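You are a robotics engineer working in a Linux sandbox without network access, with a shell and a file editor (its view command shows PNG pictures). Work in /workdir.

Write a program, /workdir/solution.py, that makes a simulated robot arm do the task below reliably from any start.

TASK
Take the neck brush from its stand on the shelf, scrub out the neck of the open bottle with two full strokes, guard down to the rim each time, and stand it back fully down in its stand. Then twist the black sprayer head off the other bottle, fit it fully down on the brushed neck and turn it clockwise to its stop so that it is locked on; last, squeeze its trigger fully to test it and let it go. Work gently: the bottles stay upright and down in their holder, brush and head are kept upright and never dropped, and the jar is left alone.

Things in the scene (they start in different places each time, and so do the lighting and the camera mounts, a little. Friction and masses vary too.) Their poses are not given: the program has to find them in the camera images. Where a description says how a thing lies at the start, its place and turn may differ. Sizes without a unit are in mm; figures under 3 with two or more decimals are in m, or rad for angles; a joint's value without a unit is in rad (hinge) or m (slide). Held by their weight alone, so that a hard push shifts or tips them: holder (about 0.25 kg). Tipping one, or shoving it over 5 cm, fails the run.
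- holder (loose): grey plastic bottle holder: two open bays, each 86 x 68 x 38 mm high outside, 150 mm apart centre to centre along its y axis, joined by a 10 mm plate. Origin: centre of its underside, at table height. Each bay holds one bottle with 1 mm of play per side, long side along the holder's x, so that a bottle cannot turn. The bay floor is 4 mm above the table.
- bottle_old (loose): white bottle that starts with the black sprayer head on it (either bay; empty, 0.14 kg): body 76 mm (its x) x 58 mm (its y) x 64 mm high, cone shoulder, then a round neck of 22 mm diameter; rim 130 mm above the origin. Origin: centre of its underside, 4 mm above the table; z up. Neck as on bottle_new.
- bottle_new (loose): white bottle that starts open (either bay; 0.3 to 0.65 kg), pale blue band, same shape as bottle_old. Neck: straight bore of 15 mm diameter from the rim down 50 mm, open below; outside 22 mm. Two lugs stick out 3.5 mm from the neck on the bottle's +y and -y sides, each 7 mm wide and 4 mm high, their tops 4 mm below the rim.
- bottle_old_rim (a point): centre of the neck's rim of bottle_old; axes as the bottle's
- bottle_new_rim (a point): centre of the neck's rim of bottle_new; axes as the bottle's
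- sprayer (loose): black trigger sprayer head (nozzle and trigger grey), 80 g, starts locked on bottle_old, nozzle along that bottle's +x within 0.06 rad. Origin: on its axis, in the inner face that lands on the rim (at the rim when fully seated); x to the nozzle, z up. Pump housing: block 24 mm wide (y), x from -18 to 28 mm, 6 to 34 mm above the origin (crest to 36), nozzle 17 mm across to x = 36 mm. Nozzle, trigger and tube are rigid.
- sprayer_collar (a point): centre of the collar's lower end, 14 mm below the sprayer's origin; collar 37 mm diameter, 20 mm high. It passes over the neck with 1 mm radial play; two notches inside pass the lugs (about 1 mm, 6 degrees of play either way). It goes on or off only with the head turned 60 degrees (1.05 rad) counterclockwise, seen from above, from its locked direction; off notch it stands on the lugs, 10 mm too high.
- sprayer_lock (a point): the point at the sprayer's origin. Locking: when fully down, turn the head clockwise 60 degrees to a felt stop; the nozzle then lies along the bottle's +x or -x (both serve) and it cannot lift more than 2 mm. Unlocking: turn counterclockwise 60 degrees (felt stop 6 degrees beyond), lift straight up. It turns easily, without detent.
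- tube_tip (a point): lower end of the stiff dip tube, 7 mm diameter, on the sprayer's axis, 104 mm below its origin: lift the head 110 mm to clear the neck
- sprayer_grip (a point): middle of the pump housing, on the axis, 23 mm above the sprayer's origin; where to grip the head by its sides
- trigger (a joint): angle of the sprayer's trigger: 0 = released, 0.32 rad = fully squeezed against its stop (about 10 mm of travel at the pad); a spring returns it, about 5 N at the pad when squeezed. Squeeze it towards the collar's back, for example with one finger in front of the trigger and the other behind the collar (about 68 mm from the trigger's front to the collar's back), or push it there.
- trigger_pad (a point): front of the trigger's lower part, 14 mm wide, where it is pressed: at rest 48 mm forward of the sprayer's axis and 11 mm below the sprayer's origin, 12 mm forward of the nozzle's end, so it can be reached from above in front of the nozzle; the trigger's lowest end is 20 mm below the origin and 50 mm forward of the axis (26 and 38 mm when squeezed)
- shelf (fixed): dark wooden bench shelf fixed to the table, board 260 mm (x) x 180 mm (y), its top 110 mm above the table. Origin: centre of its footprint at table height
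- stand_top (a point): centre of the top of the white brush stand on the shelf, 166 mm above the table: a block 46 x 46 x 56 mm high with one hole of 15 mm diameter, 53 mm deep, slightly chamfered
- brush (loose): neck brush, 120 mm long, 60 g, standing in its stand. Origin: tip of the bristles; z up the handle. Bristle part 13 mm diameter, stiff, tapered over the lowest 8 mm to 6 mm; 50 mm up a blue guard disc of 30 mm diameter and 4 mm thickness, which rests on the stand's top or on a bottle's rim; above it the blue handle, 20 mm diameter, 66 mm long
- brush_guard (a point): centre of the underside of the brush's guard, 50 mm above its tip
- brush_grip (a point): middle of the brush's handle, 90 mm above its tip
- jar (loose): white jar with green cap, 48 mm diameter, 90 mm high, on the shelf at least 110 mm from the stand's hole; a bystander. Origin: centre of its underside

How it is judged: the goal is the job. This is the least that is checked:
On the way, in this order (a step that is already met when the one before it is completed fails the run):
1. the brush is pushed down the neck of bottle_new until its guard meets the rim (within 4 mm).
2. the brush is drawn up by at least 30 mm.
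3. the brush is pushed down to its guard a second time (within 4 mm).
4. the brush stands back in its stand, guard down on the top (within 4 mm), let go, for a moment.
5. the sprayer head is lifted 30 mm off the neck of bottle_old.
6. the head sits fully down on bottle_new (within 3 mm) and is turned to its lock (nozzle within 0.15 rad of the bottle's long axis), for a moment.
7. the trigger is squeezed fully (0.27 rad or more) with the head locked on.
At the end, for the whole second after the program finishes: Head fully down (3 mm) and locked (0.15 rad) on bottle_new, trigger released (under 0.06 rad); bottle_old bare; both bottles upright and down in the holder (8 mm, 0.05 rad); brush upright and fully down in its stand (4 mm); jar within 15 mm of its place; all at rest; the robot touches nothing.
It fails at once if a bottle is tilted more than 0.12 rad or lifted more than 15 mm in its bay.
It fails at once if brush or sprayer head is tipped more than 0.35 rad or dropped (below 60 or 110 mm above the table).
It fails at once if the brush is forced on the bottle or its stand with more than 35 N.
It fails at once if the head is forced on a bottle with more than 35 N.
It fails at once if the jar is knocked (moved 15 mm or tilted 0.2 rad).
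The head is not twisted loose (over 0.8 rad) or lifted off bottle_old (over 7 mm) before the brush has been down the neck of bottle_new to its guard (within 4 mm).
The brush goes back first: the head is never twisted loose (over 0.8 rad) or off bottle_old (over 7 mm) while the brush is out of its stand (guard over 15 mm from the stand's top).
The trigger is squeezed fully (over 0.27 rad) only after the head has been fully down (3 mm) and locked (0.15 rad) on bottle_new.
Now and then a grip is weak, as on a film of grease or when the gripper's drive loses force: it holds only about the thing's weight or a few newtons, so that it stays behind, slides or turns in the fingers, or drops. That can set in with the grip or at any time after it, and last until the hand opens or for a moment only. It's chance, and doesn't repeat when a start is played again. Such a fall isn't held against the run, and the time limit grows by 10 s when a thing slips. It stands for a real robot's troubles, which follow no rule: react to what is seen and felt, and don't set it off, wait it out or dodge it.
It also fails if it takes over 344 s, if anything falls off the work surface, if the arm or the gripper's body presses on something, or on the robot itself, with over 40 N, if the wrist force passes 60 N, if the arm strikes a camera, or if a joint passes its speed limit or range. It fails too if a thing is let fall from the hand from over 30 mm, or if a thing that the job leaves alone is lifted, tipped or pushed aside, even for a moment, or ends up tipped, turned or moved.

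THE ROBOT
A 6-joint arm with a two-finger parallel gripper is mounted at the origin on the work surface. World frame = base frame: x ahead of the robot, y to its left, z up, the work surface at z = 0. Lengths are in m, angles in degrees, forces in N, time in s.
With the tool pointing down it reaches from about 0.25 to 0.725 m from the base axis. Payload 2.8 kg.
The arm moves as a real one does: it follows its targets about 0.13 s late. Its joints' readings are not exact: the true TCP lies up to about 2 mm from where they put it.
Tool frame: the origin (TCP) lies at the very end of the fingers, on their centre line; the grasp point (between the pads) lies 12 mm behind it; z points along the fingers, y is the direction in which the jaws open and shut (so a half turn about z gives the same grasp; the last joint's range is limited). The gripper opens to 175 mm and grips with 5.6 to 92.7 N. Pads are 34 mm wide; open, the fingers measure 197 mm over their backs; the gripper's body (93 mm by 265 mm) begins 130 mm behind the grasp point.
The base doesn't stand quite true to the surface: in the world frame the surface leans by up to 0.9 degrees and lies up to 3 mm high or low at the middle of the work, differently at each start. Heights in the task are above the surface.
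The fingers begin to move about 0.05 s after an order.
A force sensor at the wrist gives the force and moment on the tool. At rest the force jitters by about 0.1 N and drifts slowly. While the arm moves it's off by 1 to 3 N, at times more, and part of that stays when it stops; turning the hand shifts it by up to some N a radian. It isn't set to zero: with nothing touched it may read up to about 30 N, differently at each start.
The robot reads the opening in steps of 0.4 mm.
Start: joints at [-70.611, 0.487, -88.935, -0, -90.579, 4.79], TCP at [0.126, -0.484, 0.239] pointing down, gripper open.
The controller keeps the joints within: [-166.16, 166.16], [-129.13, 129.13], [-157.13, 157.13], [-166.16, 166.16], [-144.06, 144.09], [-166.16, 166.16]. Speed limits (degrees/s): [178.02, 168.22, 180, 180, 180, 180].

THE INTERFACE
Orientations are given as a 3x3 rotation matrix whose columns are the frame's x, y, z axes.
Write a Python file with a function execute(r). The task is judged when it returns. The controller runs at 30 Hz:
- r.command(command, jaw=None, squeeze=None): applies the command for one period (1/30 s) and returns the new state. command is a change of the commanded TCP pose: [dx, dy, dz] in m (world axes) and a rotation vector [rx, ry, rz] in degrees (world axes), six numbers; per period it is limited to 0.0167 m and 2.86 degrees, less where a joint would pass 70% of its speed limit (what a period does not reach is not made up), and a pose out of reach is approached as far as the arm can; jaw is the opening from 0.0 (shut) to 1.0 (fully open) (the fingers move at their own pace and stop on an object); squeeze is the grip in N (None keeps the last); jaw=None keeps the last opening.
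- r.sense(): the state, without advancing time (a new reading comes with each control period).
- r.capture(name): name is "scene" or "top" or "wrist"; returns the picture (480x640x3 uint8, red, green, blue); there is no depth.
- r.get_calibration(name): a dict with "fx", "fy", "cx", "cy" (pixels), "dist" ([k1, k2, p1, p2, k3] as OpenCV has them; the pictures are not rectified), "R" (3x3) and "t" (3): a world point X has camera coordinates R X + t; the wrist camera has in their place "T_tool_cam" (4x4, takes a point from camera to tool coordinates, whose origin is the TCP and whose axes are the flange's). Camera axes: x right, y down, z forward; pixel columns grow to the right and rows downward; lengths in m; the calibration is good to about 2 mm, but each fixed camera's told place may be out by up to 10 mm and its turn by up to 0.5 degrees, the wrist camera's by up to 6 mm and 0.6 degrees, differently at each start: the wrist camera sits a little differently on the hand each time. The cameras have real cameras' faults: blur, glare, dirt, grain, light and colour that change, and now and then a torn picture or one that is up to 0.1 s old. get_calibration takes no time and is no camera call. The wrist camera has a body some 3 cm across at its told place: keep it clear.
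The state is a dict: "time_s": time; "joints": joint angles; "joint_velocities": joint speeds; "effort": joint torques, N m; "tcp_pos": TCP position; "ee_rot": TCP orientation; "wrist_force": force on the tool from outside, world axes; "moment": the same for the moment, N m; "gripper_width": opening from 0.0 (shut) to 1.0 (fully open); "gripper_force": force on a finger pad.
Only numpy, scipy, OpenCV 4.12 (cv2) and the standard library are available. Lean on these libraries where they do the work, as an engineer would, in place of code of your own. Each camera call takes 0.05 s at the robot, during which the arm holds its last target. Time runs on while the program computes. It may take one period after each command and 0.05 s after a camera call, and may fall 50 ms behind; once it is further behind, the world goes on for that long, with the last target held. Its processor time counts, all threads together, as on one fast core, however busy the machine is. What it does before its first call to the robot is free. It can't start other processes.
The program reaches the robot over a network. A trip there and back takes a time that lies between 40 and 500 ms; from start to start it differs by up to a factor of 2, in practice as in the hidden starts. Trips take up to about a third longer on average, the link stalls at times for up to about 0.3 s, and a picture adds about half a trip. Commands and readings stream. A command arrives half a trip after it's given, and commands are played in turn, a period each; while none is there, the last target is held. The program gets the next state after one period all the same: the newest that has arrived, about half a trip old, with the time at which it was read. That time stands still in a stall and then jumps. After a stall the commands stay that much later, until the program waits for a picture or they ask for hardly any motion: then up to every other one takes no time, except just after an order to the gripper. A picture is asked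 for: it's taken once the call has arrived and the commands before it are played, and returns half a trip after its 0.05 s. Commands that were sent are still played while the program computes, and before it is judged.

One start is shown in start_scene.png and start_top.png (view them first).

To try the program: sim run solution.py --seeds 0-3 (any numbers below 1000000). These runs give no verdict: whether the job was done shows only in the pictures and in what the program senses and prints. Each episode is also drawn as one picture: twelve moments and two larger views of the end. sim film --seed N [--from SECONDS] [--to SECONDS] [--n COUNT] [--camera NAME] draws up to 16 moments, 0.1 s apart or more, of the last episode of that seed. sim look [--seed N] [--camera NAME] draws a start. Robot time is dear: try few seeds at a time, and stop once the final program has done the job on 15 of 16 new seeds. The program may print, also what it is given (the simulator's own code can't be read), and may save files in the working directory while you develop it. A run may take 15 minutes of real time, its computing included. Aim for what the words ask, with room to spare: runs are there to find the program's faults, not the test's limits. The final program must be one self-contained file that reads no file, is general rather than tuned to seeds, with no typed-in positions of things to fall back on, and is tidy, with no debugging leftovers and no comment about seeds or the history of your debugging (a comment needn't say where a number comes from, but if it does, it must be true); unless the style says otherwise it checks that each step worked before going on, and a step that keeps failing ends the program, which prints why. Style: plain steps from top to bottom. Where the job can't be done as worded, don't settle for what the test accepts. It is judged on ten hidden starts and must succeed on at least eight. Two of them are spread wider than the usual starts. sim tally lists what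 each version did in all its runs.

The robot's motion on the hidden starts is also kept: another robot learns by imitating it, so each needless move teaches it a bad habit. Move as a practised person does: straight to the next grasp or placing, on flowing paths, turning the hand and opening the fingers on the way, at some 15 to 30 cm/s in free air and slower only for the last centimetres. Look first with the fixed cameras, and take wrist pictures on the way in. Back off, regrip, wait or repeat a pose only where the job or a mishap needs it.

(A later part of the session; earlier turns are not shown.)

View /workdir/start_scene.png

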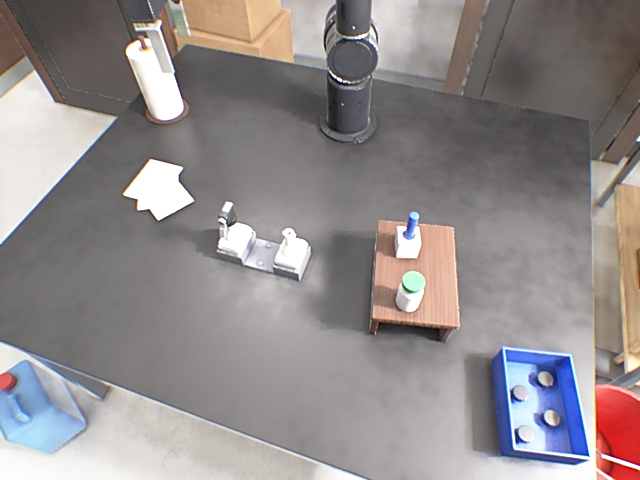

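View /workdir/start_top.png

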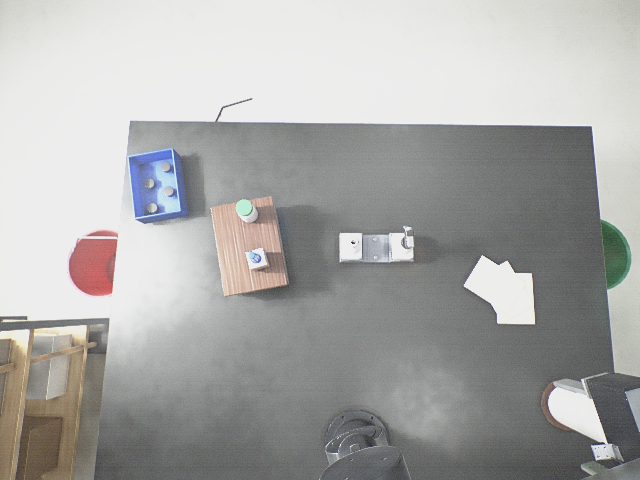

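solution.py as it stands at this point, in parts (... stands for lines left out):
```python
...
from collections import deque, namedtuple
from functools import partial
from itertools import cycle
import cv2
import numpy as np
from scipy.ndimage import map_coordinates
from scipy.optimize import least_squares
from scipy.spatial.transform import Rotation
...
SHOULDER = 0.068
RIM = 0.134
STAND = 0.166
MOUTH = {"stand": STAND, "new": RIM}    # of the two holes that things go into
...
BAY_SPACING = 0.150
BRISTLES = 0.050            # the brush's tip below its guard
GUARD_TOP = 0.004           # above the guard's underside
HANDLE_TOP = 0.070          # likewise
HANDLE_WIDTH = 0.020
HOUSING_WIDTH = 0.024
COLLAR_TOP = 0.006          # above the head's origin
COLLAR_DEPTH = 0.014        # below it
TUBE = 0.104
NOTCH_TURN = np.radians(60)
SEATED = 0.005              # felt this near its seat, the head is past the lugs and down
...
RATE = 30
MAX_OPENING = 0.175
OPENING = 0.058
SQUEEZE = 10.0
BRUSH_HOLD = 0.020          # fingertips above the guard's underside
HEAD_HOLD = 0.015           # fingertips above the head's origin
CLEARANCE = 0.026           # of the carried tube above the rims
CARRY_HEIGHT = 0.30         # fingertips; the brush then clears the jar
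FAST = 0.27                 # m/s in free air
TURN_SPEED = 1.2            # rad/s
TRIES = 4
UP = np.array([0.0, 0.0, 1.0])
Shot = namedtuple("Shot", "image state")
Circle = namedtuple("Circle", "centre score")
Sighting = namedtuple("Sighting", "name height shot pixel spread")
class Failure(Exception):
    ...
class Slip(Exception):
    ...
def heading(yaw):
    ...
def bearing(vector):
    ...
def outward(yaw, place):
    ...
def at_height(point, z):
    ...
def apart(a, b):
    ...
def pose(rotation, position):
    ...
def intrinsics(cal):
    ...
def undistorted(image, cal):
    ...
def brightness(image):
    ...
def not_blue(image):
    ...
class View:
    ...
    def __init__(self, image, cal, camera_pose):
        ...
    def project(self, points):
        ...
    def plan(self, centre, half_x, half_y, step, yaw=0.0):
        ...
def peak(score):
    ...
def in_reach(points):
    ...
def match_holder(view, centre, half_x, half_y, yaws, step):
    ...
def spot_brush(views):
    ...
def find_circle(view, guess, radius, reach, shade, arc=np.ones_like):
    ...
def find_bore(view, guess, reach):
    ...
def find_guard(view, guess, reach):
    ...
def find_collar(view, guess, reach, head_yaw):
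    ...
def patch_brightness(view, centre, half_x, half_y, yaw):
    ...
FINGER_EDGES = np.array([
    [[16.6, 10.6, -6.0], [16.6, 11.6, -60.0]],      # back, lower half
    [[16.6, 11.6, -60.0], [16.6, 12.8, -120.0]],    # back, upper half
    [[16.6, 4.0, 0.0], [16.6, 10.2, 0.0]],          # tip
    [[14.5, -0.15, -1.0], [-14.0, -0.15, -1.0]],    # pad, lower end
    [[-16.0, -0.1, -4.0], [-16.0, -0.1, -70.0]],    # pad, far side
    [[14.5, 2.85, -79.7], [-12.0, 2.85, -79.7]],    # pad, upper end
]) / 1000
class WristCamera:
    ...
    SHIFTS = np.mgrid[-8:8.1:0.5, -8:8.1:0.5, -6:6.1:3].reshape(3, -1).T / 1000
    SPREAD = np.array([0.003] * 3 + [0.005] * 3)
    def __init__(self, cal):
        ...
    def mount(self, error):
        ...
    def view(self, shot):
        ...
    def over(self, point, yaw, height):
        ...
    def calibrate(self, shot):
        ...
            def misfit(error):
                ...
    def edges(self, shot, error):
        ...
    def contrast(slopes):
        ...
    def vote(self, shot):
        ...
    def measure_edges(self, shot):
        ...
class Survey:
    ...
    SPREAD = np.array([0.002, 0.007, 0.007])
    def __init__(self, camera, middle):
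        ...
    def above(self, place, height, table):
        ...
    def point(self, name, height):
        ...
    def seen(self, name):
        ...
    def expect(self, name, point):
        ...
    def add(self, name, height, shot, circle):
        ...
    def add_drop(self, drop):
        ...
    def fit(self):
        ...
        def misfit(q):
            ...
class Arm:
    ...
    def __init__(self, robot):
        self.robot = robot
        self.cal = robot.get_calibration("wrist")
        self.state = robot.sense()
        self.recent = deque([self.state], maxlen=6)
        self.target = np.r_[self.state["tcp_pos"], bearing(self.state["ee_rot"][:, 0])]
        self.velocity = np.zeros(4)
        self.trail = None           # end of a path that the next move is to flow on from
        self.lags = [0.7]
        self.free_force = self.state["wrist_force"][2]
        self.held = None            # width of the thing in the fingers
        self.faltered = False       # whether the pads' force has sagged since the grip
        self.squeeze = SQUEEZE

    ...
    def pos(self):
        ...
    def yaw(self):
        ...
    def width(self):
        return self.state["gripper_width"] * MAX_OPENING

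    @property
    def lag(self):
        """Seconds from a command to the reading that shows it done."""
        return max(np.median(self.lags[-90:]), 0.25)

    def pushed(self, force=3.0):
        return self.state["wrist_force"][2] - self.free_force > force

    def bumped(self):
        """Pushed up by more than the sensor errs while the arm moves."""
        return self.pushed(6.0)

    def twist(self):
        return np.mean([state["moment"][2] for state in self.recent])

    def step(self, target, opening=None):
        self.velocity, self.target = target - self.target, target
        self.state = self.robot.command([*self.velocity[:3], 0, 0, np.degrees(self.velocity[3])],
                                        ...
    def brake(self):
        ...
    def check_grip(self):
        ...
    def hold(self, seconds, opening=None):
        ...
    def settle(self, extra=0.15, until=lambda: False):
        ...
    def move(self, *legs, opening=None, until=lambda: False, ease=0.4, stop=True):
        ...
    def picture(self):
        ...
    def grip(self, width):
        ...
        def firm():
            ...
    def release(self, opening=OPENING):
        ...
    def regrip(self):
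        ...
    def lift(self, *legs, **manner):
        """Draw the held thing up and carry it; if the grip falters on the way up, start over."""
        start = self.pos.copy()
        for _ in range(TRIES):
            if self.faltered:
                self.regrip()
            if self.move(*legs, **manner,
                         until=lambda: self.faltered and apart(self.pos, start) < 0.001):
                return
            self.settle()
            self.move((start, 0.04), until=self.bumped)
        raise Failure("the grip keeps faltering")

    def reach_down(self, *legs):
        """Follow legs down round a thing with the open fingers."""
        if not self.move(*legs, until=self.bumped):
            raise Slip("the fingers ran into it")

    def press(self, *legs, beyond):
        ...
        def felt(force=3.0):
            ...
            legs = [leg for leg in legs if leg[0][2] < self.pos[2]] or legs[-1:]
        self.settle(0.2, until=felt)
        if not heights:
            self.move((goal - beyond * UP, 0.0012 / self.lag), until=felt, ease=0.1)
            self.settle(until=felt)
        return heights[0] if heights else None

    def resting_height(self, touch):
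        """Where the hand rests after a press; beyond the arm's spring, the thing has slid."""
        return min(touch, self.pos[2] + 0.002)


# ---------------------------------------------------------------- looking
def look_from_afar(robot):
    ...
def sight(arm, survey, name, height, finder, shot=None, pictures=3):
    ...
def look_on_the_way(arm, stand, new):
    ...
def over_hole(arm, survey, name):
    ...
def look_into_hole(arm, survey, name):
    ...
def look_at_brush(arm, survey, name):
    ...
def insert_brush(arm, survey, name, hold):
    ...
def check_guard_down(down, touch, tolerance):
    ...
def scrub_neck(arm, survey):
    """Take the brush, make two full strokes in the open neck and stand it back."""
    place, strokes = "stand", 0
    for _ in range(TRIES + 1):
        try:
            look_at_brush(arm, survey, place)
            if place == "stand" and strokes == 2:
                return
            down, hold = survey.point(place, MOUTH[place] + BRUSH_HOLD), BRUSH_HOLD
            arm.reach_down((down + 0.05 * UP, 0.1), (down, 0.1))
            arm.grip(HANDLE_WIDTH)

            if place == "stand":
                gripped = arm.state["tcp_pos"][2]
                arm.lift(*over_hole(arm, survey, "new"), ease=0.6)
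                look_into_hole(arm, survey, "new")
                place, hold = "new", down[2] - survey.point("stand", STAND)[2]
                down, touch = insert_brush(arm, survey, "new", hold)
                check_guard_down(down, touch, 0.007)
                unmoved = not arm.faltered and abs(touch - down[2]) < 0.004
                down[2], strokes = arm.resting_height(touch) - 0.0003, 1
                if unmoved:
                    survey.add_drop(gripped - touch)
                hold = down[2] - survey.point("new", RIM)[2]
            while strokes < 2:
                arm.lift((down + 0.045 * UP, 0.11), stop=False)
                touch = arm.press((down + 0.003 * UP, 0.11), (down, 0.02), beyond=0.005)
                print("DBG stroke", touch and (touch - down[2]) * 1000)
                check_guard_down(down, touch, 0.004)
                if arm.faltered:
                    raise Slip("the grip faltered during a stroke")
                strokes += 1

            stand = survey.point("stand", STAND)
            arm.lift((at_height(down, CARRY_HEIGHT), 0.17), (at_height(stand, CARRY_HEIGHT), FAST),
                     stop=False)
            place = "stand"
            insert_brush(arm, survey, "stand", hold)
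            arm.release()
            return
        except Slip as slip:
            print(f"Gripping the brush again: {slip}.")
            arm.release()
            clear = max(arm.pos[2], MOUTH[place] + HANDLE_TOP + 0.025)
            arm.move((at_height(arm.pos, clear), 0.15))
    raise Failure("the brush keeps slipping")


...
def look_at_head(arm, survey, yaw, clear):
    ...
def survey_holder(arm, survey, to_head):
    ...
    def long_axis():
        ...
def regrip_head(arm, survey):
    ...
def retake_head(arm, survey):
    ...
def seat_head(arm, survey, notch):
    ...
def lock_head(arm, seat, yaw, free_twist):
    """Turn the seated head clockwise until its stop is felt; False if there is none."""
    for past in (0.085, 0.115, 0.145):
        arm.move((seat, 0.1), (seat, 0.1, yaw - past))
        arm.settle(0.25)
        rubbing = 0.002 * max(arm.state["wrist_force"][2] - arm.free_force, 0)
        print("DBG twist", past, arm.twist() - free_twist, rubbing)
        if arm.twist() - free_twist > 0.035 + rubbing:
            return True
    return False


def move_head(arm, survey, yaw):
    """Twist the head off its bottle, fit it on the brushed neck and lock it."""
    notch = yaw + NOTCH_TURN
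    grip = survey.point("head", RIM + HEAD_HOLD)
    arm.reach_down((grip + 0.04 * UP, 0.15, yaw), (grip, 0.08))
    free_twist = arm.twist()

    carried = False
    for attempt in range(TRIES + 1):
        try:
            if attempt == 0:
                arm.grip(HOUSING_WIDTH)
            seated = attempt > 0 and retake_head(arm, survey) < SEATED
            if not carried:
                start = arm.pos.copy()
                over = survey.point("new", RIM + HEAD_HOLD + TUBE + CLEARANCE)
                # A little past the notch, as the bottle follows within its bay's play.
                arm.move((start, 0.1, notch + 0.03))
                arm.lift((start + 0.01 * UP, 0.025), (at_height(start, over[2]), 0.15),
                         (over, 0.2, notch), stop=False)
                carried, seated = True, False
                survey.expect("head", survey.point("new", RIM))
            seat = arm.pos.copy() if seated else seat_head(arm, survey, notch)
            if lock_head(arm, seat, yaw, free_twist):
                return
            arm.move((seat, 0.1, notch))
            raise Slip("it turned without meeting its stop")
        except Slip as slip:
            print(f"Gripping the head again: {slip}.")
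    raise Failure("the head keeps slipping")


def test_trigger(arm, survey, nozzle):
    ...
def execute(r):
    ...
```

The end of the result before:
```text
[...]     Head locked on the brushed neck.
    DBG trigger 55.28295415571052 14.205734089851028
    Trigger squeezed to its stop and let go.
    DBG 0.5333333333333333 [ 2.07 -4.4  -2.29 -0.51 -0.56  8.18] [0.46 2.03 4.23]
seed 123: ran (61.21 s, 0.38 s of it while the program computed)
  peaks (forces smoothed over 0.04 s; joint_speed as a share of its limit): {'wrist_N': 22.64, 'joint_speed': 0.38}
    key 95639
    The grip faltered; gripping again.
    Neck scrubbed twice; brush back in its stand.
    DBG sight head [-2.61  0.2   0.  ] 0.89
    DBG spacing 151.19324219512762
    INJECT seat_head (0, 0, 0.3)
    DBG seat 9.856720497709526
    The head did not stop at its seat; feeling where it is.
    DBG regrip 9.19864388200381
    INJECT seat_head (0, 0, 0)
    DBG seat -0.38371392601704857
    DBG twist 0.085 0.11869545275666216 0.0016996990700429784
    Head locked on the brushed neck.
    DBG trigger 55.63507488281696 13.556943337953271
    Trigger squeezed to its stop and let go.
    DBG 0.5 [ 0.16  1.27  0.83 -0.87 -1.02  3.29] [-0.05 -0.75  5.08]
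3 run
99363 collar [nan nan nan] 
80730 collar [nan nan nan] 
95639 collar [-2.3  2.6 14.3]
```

```bash
cd /workdir; cat > e7.py <<'E'
exec(open('ed.py').read())
between('    def pushed(self','    def twist(self','''    def push(self):
        """Upward force on the hand."""
        return self.state["wrist_force"][2] - self.free_force

''')
rep('''        self.held = None            # width''','''        self.feel_from = 0.0        # earlier readings belong to an earlier move
        self.contacts = []          # the hand's heights since it was last free
        self.held = None            # width''')
rep("            self.move((start, 0.04), until=self.bumped)\n","            self.descend((start, 0.04))\n")
between('    def reach_down','    def resting_height','''    def felt(self, force=3.0):
        """Whether the hand has been pushed up in two readings running."""
        if self.push() > force and self.state["time_s"] > self.feel_from:
            self.contacts.append(self.state["tcp_pos"][2])
        else:
            self.contacts = []
        return len(self.contacts) >= 2

    def descend(self, *legs):
        """Follow legs down; False if something stops the hand on the way."""
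        self.feel_from, self.contacts = self.state["time_s"] + self.lag, []
        # The sensor errs in motion, so a push must be larger there, and last when the arm stops.
        while not self.move(*legs, until=lambda: self.felt(6.0)):
            self.settle(until=lambda: not self.felt())
            if self.contacts:
                return False
            legs = [leg for leg in legs if leg[0][2] < self.pos[2]] or legs[-1:]
        return True

    def reach_down(self, *legs):
        """Follow legs down round a thing with the open fingers."""
        if not self.descend(*legs):
            raise Slip("the fingers ran into it")

    def press(self, *legs, beyond):
        """Follow legs down to where contact is expected, and creep on by up to beyond.

        Returns the hand's height at first contact, or None if nothing firm was met.
        """
        goal = legs[-1][0] - 0.0006 * UP
        if self.descend(*legs[:-1], (goal, *legs[-1][1:])):
            self.settle(0.2, until=self.felt)
        if not self.contacts:
            self.move((goal - beyond * UP, 0.0012 / self.lag), until=self.felt, ease=0.1)
            self.settle(until=self.felt)
        return self.contacts[0] if self.contacts else None

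''')
rep('''max(arm.state["wrist_force"][2] - arm.free_force, 0)''','max(arm.push(), 0)')
rep('''            insert_brush(arm, survey, "stand", hold)
''','''            check_guard_down(*insert_brush(arm, survey, "stand", hold), 0.005)
''')
rep('''f"Gripping the brush again: {slip}."''','''f"Looking for the brush again: {slip}."''')
rep('''f"Gripping the head again: {slip}."''','''f"Looking for the head again: {slip}."''')
between('''    grip = survey.point("head", RIM + HEAD_HOLD)
    arm.reach_down''','            seated = attempt','''    free_twist = arm.state["moment"][2]
    carried = False
    for attempt in range(TRIES + 1):
        try:
            if attempt == 0:
                grip = survey.point("head", RIM + HEAD_HOLD)
                arm.reach_down((grip + 0.04 * UP, 0.15, yaw), (grip, 0.08))
                arm.grip(HOUSING_WIDTH)
''')
rep("(0.085, 0.115, 0.145)","(0.08, 0.11, 0.14)")
save()
E
python3 e7.py; cp solution.py dbg_solution.py; sed -i '/print("DBG/d' solution.py; awk 'length>100{print FILENAME": "FNR}' solution.py; sed -n '/^class Survey/,$p' solution.py
```

```text
solution.py: 391
solution.py: 846
class Survey:
    """Upright things on a slightly leaning table, fitted to their wrist camera sightings."""

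    SPREAD = np.array([0.002, 0.007, 0.007])

    def __init__(self, camera, middle):
        self.camera = camera
        self.middle = middle
        self.table = np.zeros(3)    # height at the middle of the work, slope along x and y
        self.places = {}
        self.sightings = []
        self.drops = []             # felt heights of the stand's top above the open neck's rim

    def above(self, place, height, table):
        floor = table[0] + table[1:] @ (place - self.middle[:2])
        return np.r_[place - height * table[1:], floor + height]

    def point(self, name, height):
        """The point on a thing's axis at a height above the table."""
        return self.above(self.places[name], height, self.table)

    def seen(self, name):
        return any(s.name == name for s in self.sightings)

    def expect(self, name, point):
        """Say where a thing is now. Sightings at its former place still help place the table."""
        if self.seen(name):
            former = f"former place {len(self.places)}"
            self.places[former] = self.places[name]
            self.sightings = [s._replace(name=former) if s.name == name else s
                              for s in self.sightings]
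        self.places[name] = point[:2].copy()

    def add(self, name, height, shot, circle):
        view = self.camera.view(shot)
        # Faint and slanting sightings count for less.
        slant = apart(view.eye, circle.centre) / (view.eye[2] - circle.centre[2])
        spread = (0.3 + slant ** 2) / circle.score ** 2
        self.sightings.append(Sighting(name, height, shot, view.project(circle.centre), spread))
        self.fit()

    def add_drop(self, drop):
        self.drops.append(drop)
        self.fit()

    def fit(self):
        views = [self.camera.view(s.shot) for s in self.sightings]
        names = list(filter(self.seen, self.places))

        def misfit(q):
            table, places = q[:3], dict(zip(names, q[3:].reshape(-1, 2)))
            seen = [(v.project(self.above(places[s.name], s.height, table)) - s.pixel) / s.spread
                    for v, s in zip(views, self.sightings)]
            drop = STAND - RIM + table[1:] @ (self.places["stand"] - self.places["new"])
            return np.concatenate([table / self.SPREAD, np.subtract(self.drops, drop) / 0.001, *seen])

        start = np.concatenate([self.table, *(self.places[name] for name in names)])
        q = least_squares(misfit, start, x_scale=0.001, loss="soft_l1", f_scale=2).x
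        self.table = q[:3]
        self.places.update(zip(names, q[3:].reshape(-1, 2)))


# ---------------------------------------------------------------- arm

class Arm:
    """Smooth moves, grips and touches over a link whose readings come late."""

    def __init__(self, robot):
        self.robot = robot
        self.cal = robot.get_calibration("wrist")
        self.state = robot.sense()
        self.recent = deque([self.state], maxlen=6)
        self.target = np.r_[self.state["tcp_pos"], bearing(self.state["ee_rot"][:, 0])]
        self.velocity = np.zeros(4)
        self.trail = None           # end of a path that the next move is to flow on from
        self.lags = [0.7]
        self.free_force = self.state["wrist_force"][2]
        self.feel_from = 0.0        # earlier readings belong to an earlier move
        self.contacts = []          # the hand's heights since it was last free
        self.held = None            # width of the thing in the fingers
        self.faltered = False       # whether the pads' force has sagged since the grip
        self.squeeze = SQUEEZE

    @property
    def pos(self):
        return self.target[:3]

    @property
    def yaw(self):
        return self.target[3]

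    @property
    def width(self):
        return self.state["gripper_width"] * MAX_OPENING

    @property
    def lag(self):
        """Seconds from a command to the reading that shows it done."""
        return max(np.median(self.lags[-90:]), 0.25)

    def push(self):
        """Upward force on the hand."""
        return self.state["wrist_force"][2] - self.free_force

    def twist(self):
        return np.mean([state["moment"][2] for state in self.recent])

    def step(self, target, opening=None):
        self.velocity, self.target = target - self.target, target
        self.state = self.robot.command([*self.velocity[:3], 0, 0, np.degrees(self.velocity[3])],
                                        jaw=None if opening is None else opening / MAX_OPENING,
                                        squeeze=self.squeeze)
        self.recent.append(self.state)

    def brake(self):
        self.trail = None
        periods = int(np.linalg.norm(self.velocity * [1, 1, 1, 0.15]) * RATE / 0.04)
        for velocity in np.linspace(self.velocity, 0, periods + 2)[1:-1]:
            self.step(self.target + velocity)

    def check_grip(self):
        if self.held:
            self.faltered |= self.state["gripper_force"] < 0.7 * SQUEEZE
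            if self.width < self.held - 0.0025:
                self.brake()
                raise Slip("it slid out of the fingers")

    def hold(self, seconds, opening=None):
        for _ in range(round(seconds * RATE)):
            self.step(self.target, opening)
            self.check_grip()

    def settle(self, extra=0.15, until=lambda: False):
        """Stand still until the readings have caught up with the commands."""
        end = self.state["time_s"] + self.lag + extra
        while self.state["time_s"] < end and not until():
            self.hold(1 / RATE)

    def move(self, *legs, opening=None, until=lambda: False, ease=0.4, stop=True):
        """Flow through legs of (point, speed) or (point, speed, yaw); False if cut short.

        Corners, start and stop are rounded over ease seconds. Without stop, the next move
        must follow at once, with the same ease.
        """
        window = np.hanning(round(ease * RATE) + 2)[1:-1]
        trail = np.tile(self.target, (len(window) - 1, 1)) if self.trail is None else self.trail
        corners, times = [trail[-1]], [0.0]
        for point, speed, *yaw in legs:
            corners.append(np.r_[point, yaw or corners[-1][3]])
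            change = corners[-1] - corners[-2]
            times.append(times[-1] + max(np.linalg.norm(change[:3]) / speed,
                                         abs(change[3]) / TURN_SPEED, 1 / RATE))
        periods = int(times[-1] * RATE) + (len(window) if stop else 1)
        line = np.r_[trail, np.transpose([np.interp(np.arange(1, periods + 1) / RATE, times, axis)
                                          for axis in np.transpose(corners)])]
        path = np.transpose([np.convolve(axis, window / window.sum(), "valid") for axis in line.T])
        self.trail = None if stop else line[1 - len(window):]
        for i, target in enumerate(path):
            self.step(target, opening)
            passed = np.linalg.norm(path[:i + 1, :3] - self.state["tcp_pos"], axis=1).argmin()
            if passed > len(window) and np.linalg.norm(self.velocity[:3]) * RATE > 0.2:
                self.lags.append((i - passed) / RATE)
            self.check_grip()
            if until():
                self.brake()
                return False
        return True

    def picture(self):
        """A wrist picture, taken at rest in free air."""
        self.hold(0.3)
        image = self.robot.capture("wrist")
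        self.state = self.robot.sense()
        self.free_force = self.state["wrist_force"][2]
        # Commands are relative, so keep the target true; part of a small gap is only friction.
        gap = self.state["tcp_pos"] - self.pos
        self.target = self.target + np.r_[gap, 0] * (1 if np.linalg.norm(gap) > 0.003 else 0.3)
        self.check_grip()
        return Shot(undistorted(image, self.cal), self.state)

    def grip(self, width):
        """Close on a thing of the given width and see that it is held."""
        def firm():
            return self.state["gripper_force"] > 0.7 * SQUEEZE and abs(self.width - width) < 0.002

        for _ in range(TRIES):
            self.hold(0.1)
            self.hold(0.1, opening=0.0)
            self.settle(0.7, until=firm)
            if firm():
                self.held, self.faltered = width, False
                return
            if self.width < width / 2:
                break
            self.release(width + 0.015)
            self.settle()
        raise Slip("the fingers did not close firmly on it")

    def release(self, opening=OPENING):
        self.held = None
        self.hold(0.2, opening=opening)

    def regrip(self):
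        """Open and close again on a thing that is standing in its place."""
        print("The grip faltered; gripping again.")
        width = self.held
        self.release(width + 0.015)
        self.settle()
        self.grip(width)

    def lift(self, *legs, **manner):
        """Draw the held thing up and carry it; if the grip falters on the way up, start over."""
        start = self.pos.copy()
        for _ in range(TRIES):
            if self.faltered:
                self.regrip()
            if self.move(*legs, **manner,
                         until=lambda: self.faltered and apart(self.pos, start) < 0.001):
                return
            self.settle()
            self.descend((start, 0.04))
        raise Failure("the grip keeps faltering")

    def felt(self, force=3.0):
        """Whether the hand has been pushed up in two readings running."""
        if self.push() > force and self.state["time_s"] > self.feel_from:
            self.contacts.append(self.state["tcp_pos"][2])
        else:
            self.contacts = []
        return len(self.contacts) >= 2

    def descend(self, *legs):
        """Follow legs down; False if something stops the hand on the way."""
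        self.feel_from, self.contacts = self.state["time_s"] + self.lag, []
        # The sensor errs in motion, so a push must be larger there, and last when the arm stops.
        while not self.move(*legs, until=lambda: self.felt(6.0)):
            self.settle(until=lambda: not self.felt())
            if self.contacts:
                return False
            legs = [leg for leg in legs if leg[0][2] < self.pos[2]] or legs[-1:]
        return True

    def reach_down(self, *legs):
        """Follow legs down round a thing with the open fingers."""
        if not self.descend(*legs):
            raise Slip("the fingers ran into it")

    def press(self, *legs, beyond):
        """Follow legs down to where contact is expected, and creep on by up to beyond.

        Returns the hand's height at first contact, or None if nothing firm was met.
        """
        goal = legs[-1][0] - 0.0006 * UP
        if self.descend(*legs[:-1], (goal, *legs[-1][1:])):
            self.settle(0.2, until=self.felt)
        if not self.contacts:
            self.move((goal - beyond * UP, 0.0012 / self.lag), until=self.felt, ease=0.1)
            self.settle(until=self.felt)
        return self.contacts[0] if self.contacts else None

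    def resting_height(self, touch):
        """Where the hand rests after a press; beyond the arm's spring, the thing has slid."""
        return min(touch, self.pos[2] + 0.002)


# ---------------------------------------------------------------- looking

def look_from_afar(robot):
    """Rough places of the brush, the open bottle and the one with the head."""
    for _ in range(TRIES):
        views = []
        for name in ("top", "scene"):
            cal = robot.get_calibration(name)
            views.append(View(undistorted(robot.capture(name), cal), cal,
                              np.linalg.inv(pose(cal["R"], cal["t"]))))
        top = views[0]
        _, centre, yaw = match_holder(top, np.array([0.45, 0, SHOULDER]), 0.45, 0.8,
                                      np.radians(np.arange(-90, 90, 10)), 0.008)
        match, centre, yaw = match_holder(top, centre, 0.155, 0.155,
                                          yaw + np.radians(np.arange(-8, 9, 2)), 0.003)
        blue, brush = spot_brush(views)

        # The head darkens the middle of its bottle.
        necks = [centre + side * BAY_SPACING / 2 * heading(yaw + np.pi / 2) for side in (1, -1)]
        light = [patch_brightness(top, at_height(neck, 0.11), 0.02, 0.016, yaw) for neck in necks]
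        old, new = (necks[i] for i in np.argsort(light))
        if match > 0.5 and blue > 25 and np.ptp(light) > 0.04 * max(light):
            return brush, new, old
    raise Failure("the fixed cameras do not show the holder and the brush clearly")


def sight(arm, survey, name, height, finder, shot=None, pictures=3):
    """Place a thing with the wrist camera, starting with shot if given; False if not found."""
    expected = previous = survey.point(name, height)
    known = survey.seen(name)
    for _ in range(pictures):
        shot = shot or arm.picture()
        view = survey.camera.view(shot)
        circle, enough = finder(view, expected, 0.03), 0.6
        if circle.score < enough and known:
            # In glare a faint circle will do, if it lies where the thing was seen before.
            circle, enough = finder(view, expected, 0.004), 0.45
        if circle.score > enough:
            moved = known and apart(circle.centre, expected) > 0.006
            if not moved or apart(circle.centre, previous) < 0.0015:
                if moved:
                    survey.expect(name, circle.centre)
                survey.add(name, height, shot, circle)
                return True
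            previous = circle.centre
        shot = None
    return False


def look_on_the_way(arm, stand, new):
    """Swing towards the brush and take one picture of it and the open bottle."""
    middle = (stand + new) / 2
    yaw = outward(bearing(stand - new) + np.pi / 2, middle)
    lookout = at_height(middle - 0.07 * heading(yaw), max(0.29, 0.63 * apart(stand, new)))
    halfway = (arm.pos + lookout) / 2
    halfway[:2] *= max(1, 0.36 / np.linalg.norm(halfway[:2]))
    arm.move((halfway, 0.3, (arm.yaw + yaw) / 2), (lookout, 0.3, yaw),
             opening=OPENING, ease=0.6)

    shot = arm.picture()
    survey = Survey(WristCamera(arm.cal), middle)
    survey.camera.calibrate(shot)
    survey.expect("stand", stand)
    survey.expect("new", new)
    sight(arm, survey, "stand", STAND + GUARD_TOP, find_guard, shot, pictures=1)
    sight(arm, survey, "new", RIM, find_bore, shot, pictures=1)
    return survey


def over_hole(arm, survey, name):
    """The way up and across to where the wrist camera looks straight down into a hole."""
    lookout = survey.camera.over(survey.point(name, MOUTH[name]), arm.yaw, CARRY_HEIGHT)
    return (at_height(arm.pos, CARRY_HEIGHT), 0.17), (lookout, FAST)


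def look_into_hole(arm, survey, name):
    sight(arm, survey, name, MOUTH[name], find_bore)
    if not survey.seen(name):
        raise Failure("the wrist camera does not see the open neck")


# ---------------------------------------------------------------- brush

def look_at_brush(arm, survey, name):
    """Hover over the brush where it stands, in its stand or in the neck, and place it."""
    arm.move((survey.point(name, MOUTH[name] + HANDLE_TOP + 0.025), FAST), ease=0.6)
    shot = arm.picture()
    survey.camera.calibrate(shot)
    if not sight(arm, survey, name, MOUTH[name] + GUARD_TOP, find_guard, shot):
        raise Failure("the brush does not stand where it should; it may have fallen")


def insert_brush(arm, survey, name, hold):
    """Lower the brush into a hole; where the hand should end, and the height of contact."""
    for _ in range(TRIES):
        down = survey.point(name, MOUTH[name] + hold)
        touch = arm.press((down + (BRISTLES + 0.035) * UP, 0.2),
                          (down + (BRISTLES + 0.004) * UP, 0.12),
                          (down + (BRISTLES - 0.015) * UP, 0.011 / arm.lag),
                          (down + 0.005 * UP, 0.07), (down, 0.02), beyond=0.006)
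        if touch is None or touch < down[2] + BRISTLES - 0.005:
            return down, touch
        print("The bristles missed the hole; looking again.")
        arm.move(*over_hole(arm, survey, name))
        look_into_hole(arm, survey, name)
    raise Failure("the brush does not go into the hole")


def check_guard_down(down, touch, tolerance):
    if touch is None:
        raise Slip("it gave way in the fingers")
    if abs(touch - down[2]) > tolerance:
        raise Slip(f"it has moved {abs(touch - down[2]) * 1000:.0f} mm in the fingers")


def scrub_neck(arm, survey):
    """Take the brush, make two full strokes in the open neck and stand it back."""
    place, strokes = "stand", 0
    for _ in range(TRIES + 1):
        try:
            look_at_brush(arm, survey, place)
            if place == "stand" and strokes == 2:
                return
            down, hold = survey.point(place, MOUTH[place] + BRUSH_HOLD), BRUSH_HOLD
            arm.reach_down((down + 0.05 * UP, 0.1), (down, 0.1))
            arm.grip(HANDLE_WIDTH)

            if place == "stand":
                gripped = arm.state["tcp_pos"][2]
                arm.lift(*over_hole(arm, survey, "new"), ease=0.6)
                look_into_hole(arm, survey, "new")
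                place, hold = "new", down[2] - survey.point("stand", STAND)[2]
                down, touch = insert_brush(arm, survey, "new", hold)
                check_guard_down(down, touch, 0.007)
                unmoved = not arm.faltered and abs(touch - down[2]) < 0.004
                down[2], strokes = arm.resting_height(touch) - 0.0003, 1
                if unmoved:
                    survey.add_drop(gripped - touch)
                hold = down[2] - survey.point("new", RIM)[2]
            while strokes < 2:
                arm.lift((down + 0.045 * UP, 0.11), stop=False)
                touch = arm.press((down + 0.003 * UP, 0.11), (down, 0.02), beyond=0.005)
                check_guard_down(down, touch, 0.004)
                if arm.faltered:
                    raise Slip("the grip faltered during a stroke")
                strokes += 1

            stand = survey.point("stand", STAND)
            arm.lift((at_height(down, CARRY_HEIGHT), 0.17), (at_height(stand, CARRY_HEIGHT), FAST),
                     stop=False)
            place = "stand"
            check_guard_down(*insert_brush(arm, survey, "stand", hold), 0.005)
            arm.release()
            return
        except Slip as slip:
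            print(f"Looking for the brush again: {slip}.")
            arm.release()
            clear = max(arm.pos[2], MOUTH[place] + HANDLE_TOP + 0.025)
            arm.move((at_height(arm.pos, clear), 0.15))
    raise Failure("the brush keeps slipping")


# ---------------------------------------------------------------- head

def look_at_head(arm, survey, yaw, clear):
    """Rise to the height clear, go and look straight down on the head, and place it."""
    lookout = survey.camera.over(survey.point("head", RIM), yaw, RIM + 0.095)
    arm.move((at_height(arm.pos, max(arm.pos[2], clear)), 0.17), (lookout, FAST, yaw),
             ease=0.6)
    shot = arm.picture()
    survey.camera.calibrate(shot)
    if not sight(arm, survey, "head", RIM, partial(find_collar, head_yaw=yaw), shot):
        raise Failure("the head is not on its bottle; it may have fallen")
    return shot


def survey_holder(arm, survey, to_head):
    """Come over from the stand and place the head and the brushed neck.

    Returns the hand's yaw for gripping the locked head, and the direction of its nozzle.
    """
    def long_axis():
        head, neck = survey.point("head", RIM), survey.point("new", RIM)
        return outward(bearing(neck - head) + np.pi / 2, head)

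    survey.expect("head", survey.point("new", RIM) + to_head)
    shot = look_at_head(arm, survey, long_axis(), STAND + HANDLE_TOP + 0.035)
    sight(arm, survey, "new", RIM, find_bore, shot)
    head, yaw = survey.point("head", RIM), long_axis()
    if abs(apart(head, survey.point("new", RIM)) - BAY_SPACING) > 0.006:
        raise Failure("the head and the open neck are not a bay apart")

    # Only at the nozzle's end does the dark housing show between two strips of white bottle.
    view = survey.camera.view(shot)
    housing = []
    for end in (yaw, yaw + np.pi):
        strip = brightness(view.plan(head + 0.03 * UP + 0.023 * heading(end),
                                     0.003, 0.019, 0.001, yaw)[0]).mean(axis=0)
        housing.append(np.r_[strip[:5], strip[-5:]].mean() - strip[9:-9].mean())
    return yaw, yaw + np.pi * np.argmax(housing)


def regrip_head(arm, survey):
    """Loosen the fingers, feel for the collar's top and grip again at the proper height.

    Returns how far the head stands above its seat.
    """
    arm.release(HOUSING_WIDTH + 0.005)
    arm.move((at_height(arm.pos, arm.state["tcp_pos"][2] + 0.003), 0.03), ease=0.1)
    arm.settle()
    lowest = survey.point("head", RIM + COLLAR_TOP - 0.010)[2]
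    touch = arm.press((arm.pos.copy(), 0.01), beyond=arm.pos[2] - lowest)
    if touch is None:
        raise Failure("the fingers do not find the head's collar")
    origin = touch - COLLAR_TOP
    arm.move((at_height(arm.pos, origin + HEAD_HOLD), 0.04), ease=0.2)
    arm.grip(HOUSING_WIDTH)
    arm.move((arm.pos - 0.001 * UP, 0.02), ease=0.1)
    return origin - survey.point("head", RIM)[2]


def retake_head(arm, survey):
    """Find a head that was lost over a bottle, where it may stand high, and grip it."""
    arm.release()
    look_at_head(arm, survey, arm.yaw, RIM + 0.075)
    grip = survey.point("head", RIM + COLLAR_DEPTH + COLLAR_TOP + 0.006)
    arm.reach_down((grip + 0.04 * UP, 0.15), (grip, 0.06))
    arm.grip(HOUSING_WIDTH)
    return regrip_head(arm, survey)


def seat_head(arm, survey, notch):
    """Lower the head, held above the brushed neck or in it, until it is fully down."""
    slow = 0.006 / arm.lag
    shifts = cycle([np.zeros(3), *(0.0025 * heading(notch + a * np.pi / 2) for a in (0, 2, 1, 3))])
    turns = cycle((0.15, -0.15, 0.0))
    shift, turn = np.zeros(3), 0.0
    for _ in range(TRIES + 2):
        seat = survey.point("new", RIM + HEAD_HOLD) + shift
        legs = [(seat + (COLLAR_DEPTH + 0.003) * UP, 0.08, notch + turn), (seat, slow)]
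        if arm.pos[2] > seat[2] + TUBE:
            legs = [(seat + (TUBE + CLEARANCE) * UP, 0.15), (seat + (TUBE + 0.003) * UP, 0.1),
                    (seat + (TUBE - 0.009) * UP, slow), *legs]
        else:
            arm.move((arm.pos + 0.004 * UP, 0.02), (seat + (COLLAR_DEPTH + 0.006) * UP, 0.02, notch + turn))
            legs = legs[1:]
        touch = arm.press(*legs, beyond=0.012)
        if touch and abs(touch - seat[2]) < SEATED:
            return at_height(seat, arm.resting_height(touch) + 0.0005)
        if touch and touch - seat[2] > TUBE / 2:
            print("The tube missed the neck; looking again.")
            arm.move(*over_hole(arm, survey, "new"))
            look_into_hole(arm, survey, "new")
            continue
        print("The head did not stop at its seat; feeling where it is.")
        standing = regrip_head(arm, survey)
        if standing > COLLAR_DEPTH - 0.001:     # on the rim: take it by its middle again
            survey.expect("head", seat)
            standing, shift = retake_head(arm, survey), next(shifts)
        elif standing > SEATED:                 # on the lugs
            turn = next(turns)
        if standing < SEATED:
            return arm.pos.copy()
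    raise Failure("the head does not go down on the neck")


def lock_head(arm, seat, yaw, free_twist):
    """Turn the seated head clockwise until its stop is felt; False if there is none."""
    for past in (0.08, 0.11, 0.14):
        arm.move((seat, 0.1), (seat, 0.1, yaw - past))
        arm.settle(0.25)
        rubbing = 0.002 * max(arm.push(), 0)
        if arm.twist() - free_twist > 0.035 + rubbing:
            return True
    return False


def move_head(arm, survey, yaw):
    """Twist the head off its bottle, fit it on the brushed neck and lock it."""
    notch = yaw + NOTCH_TURN
    free_twist = arm.state["moment"][2]
    carried = False
    for attempt in range(TRIES + 1):
        try:
            if attempt == 0:
                grip = survey.point("head", RIM + HEAD_HOLD)
                arm.reach_down((grip + 0.04 * UP, 0.15, yaw), (grip, 0.08))
                arm.grip(HOUSING_WIDTH)
            seated = attempt > 0 and retake_head(arm, survey) < SEATED
            if not carried:
                start = arm.pos.copy()
                over = survey.point("new", RIM + HEAD_HOLD + TUBE + CLEARANCE)
                # A little past the notch, as the bottle follows within its bay's play.
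                arm.move((start, 0.1, notch + 0.03))
                arm.lift((start + 0.01 * UP, 0.025), (at_height(start, over[2]), 0.15),
                         (over, 0.2, notch), stop=False)
                carried, seated = True, False
                survey.expect("head", survey.point("new", RIM))
            seat = arm.pos.copy() if seated else seat_head(arm, survey, notch)
            if lock_head(arm, seat, yaw, free_twist):
                return
            arm.move((seat, 0.1, notch))
            raise Slip("it turned without meeting its stop")
        except Slip as slip:
            print(f"Looking for the head again: {slip}.")
    raise Failure("the head keeps slipping")


def test_trigger(arm, survey, nozzle):
    """Squeeze between trigger and collar, the hand following so that the bottle stays still."""
    wide, full = 0.086, 0.0566
    axis = survey.point("new", RIM - 0.015)
    start, end = (axis + offset * heading(nozzle) for offset in (0.0152, 0.0092))
    yaw = outward(nozzle, axis)
    yaw += np.pi / 2 if bearing(axis) - yaw > 1 else -np.pi / 2
    over = start + 0.066 * UP
    arm.release(wide)
    arm.move((at_height(arm.pos, over[2]), 0.12), (over, 0.1, yaw), stop=False)
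    arm.reach_down((start, 0.08))

    arm.squeeze = 14.0
    for _ in range(TRIES):
        for share in np.linspace(0, 1, 24):
            follow = np.clip((share - 0.3) / 0.5, 0, 1)
            arm.step(np.r_[start + follow * (end - start), yaw], 0.078 - 0.028 * share)
        arm.settle(0.4, until=lambda: arm.width < full and arm.state["gripper_force"] > 11)
        at_stop = arm.width < full and arm.state["gripper_force"] > 11
        arm.move((start, 0.03), opening=wide, ease=0.2)
        if at_stop:
            arm.move((start + 0.09 * UP, 0.15))
            return
    raise Failure("the trigger does not go to its stop")


def execute(r):
    try:
        stand, new, old = look_from_afar(r)
        arm = Arm(r)
        survey = look_on_the_way(arm, stand, new)
        scrub_neck(arm, survey)
        print("Neck scrubbed twice; brush back in its stand.")
        yaw, nozzle = survey_holder(arm, survey, to_head=old - new)
        move_head(arm, survey, yaw)
        print("Head locked on the brushed neck.")
        test_trigger(arm, survey, nozzle)
        print("Trigger squeezed to its stop and let go.")
    except (Failure, Slip) as why:
        print(f"Stopped: {why}.")
```

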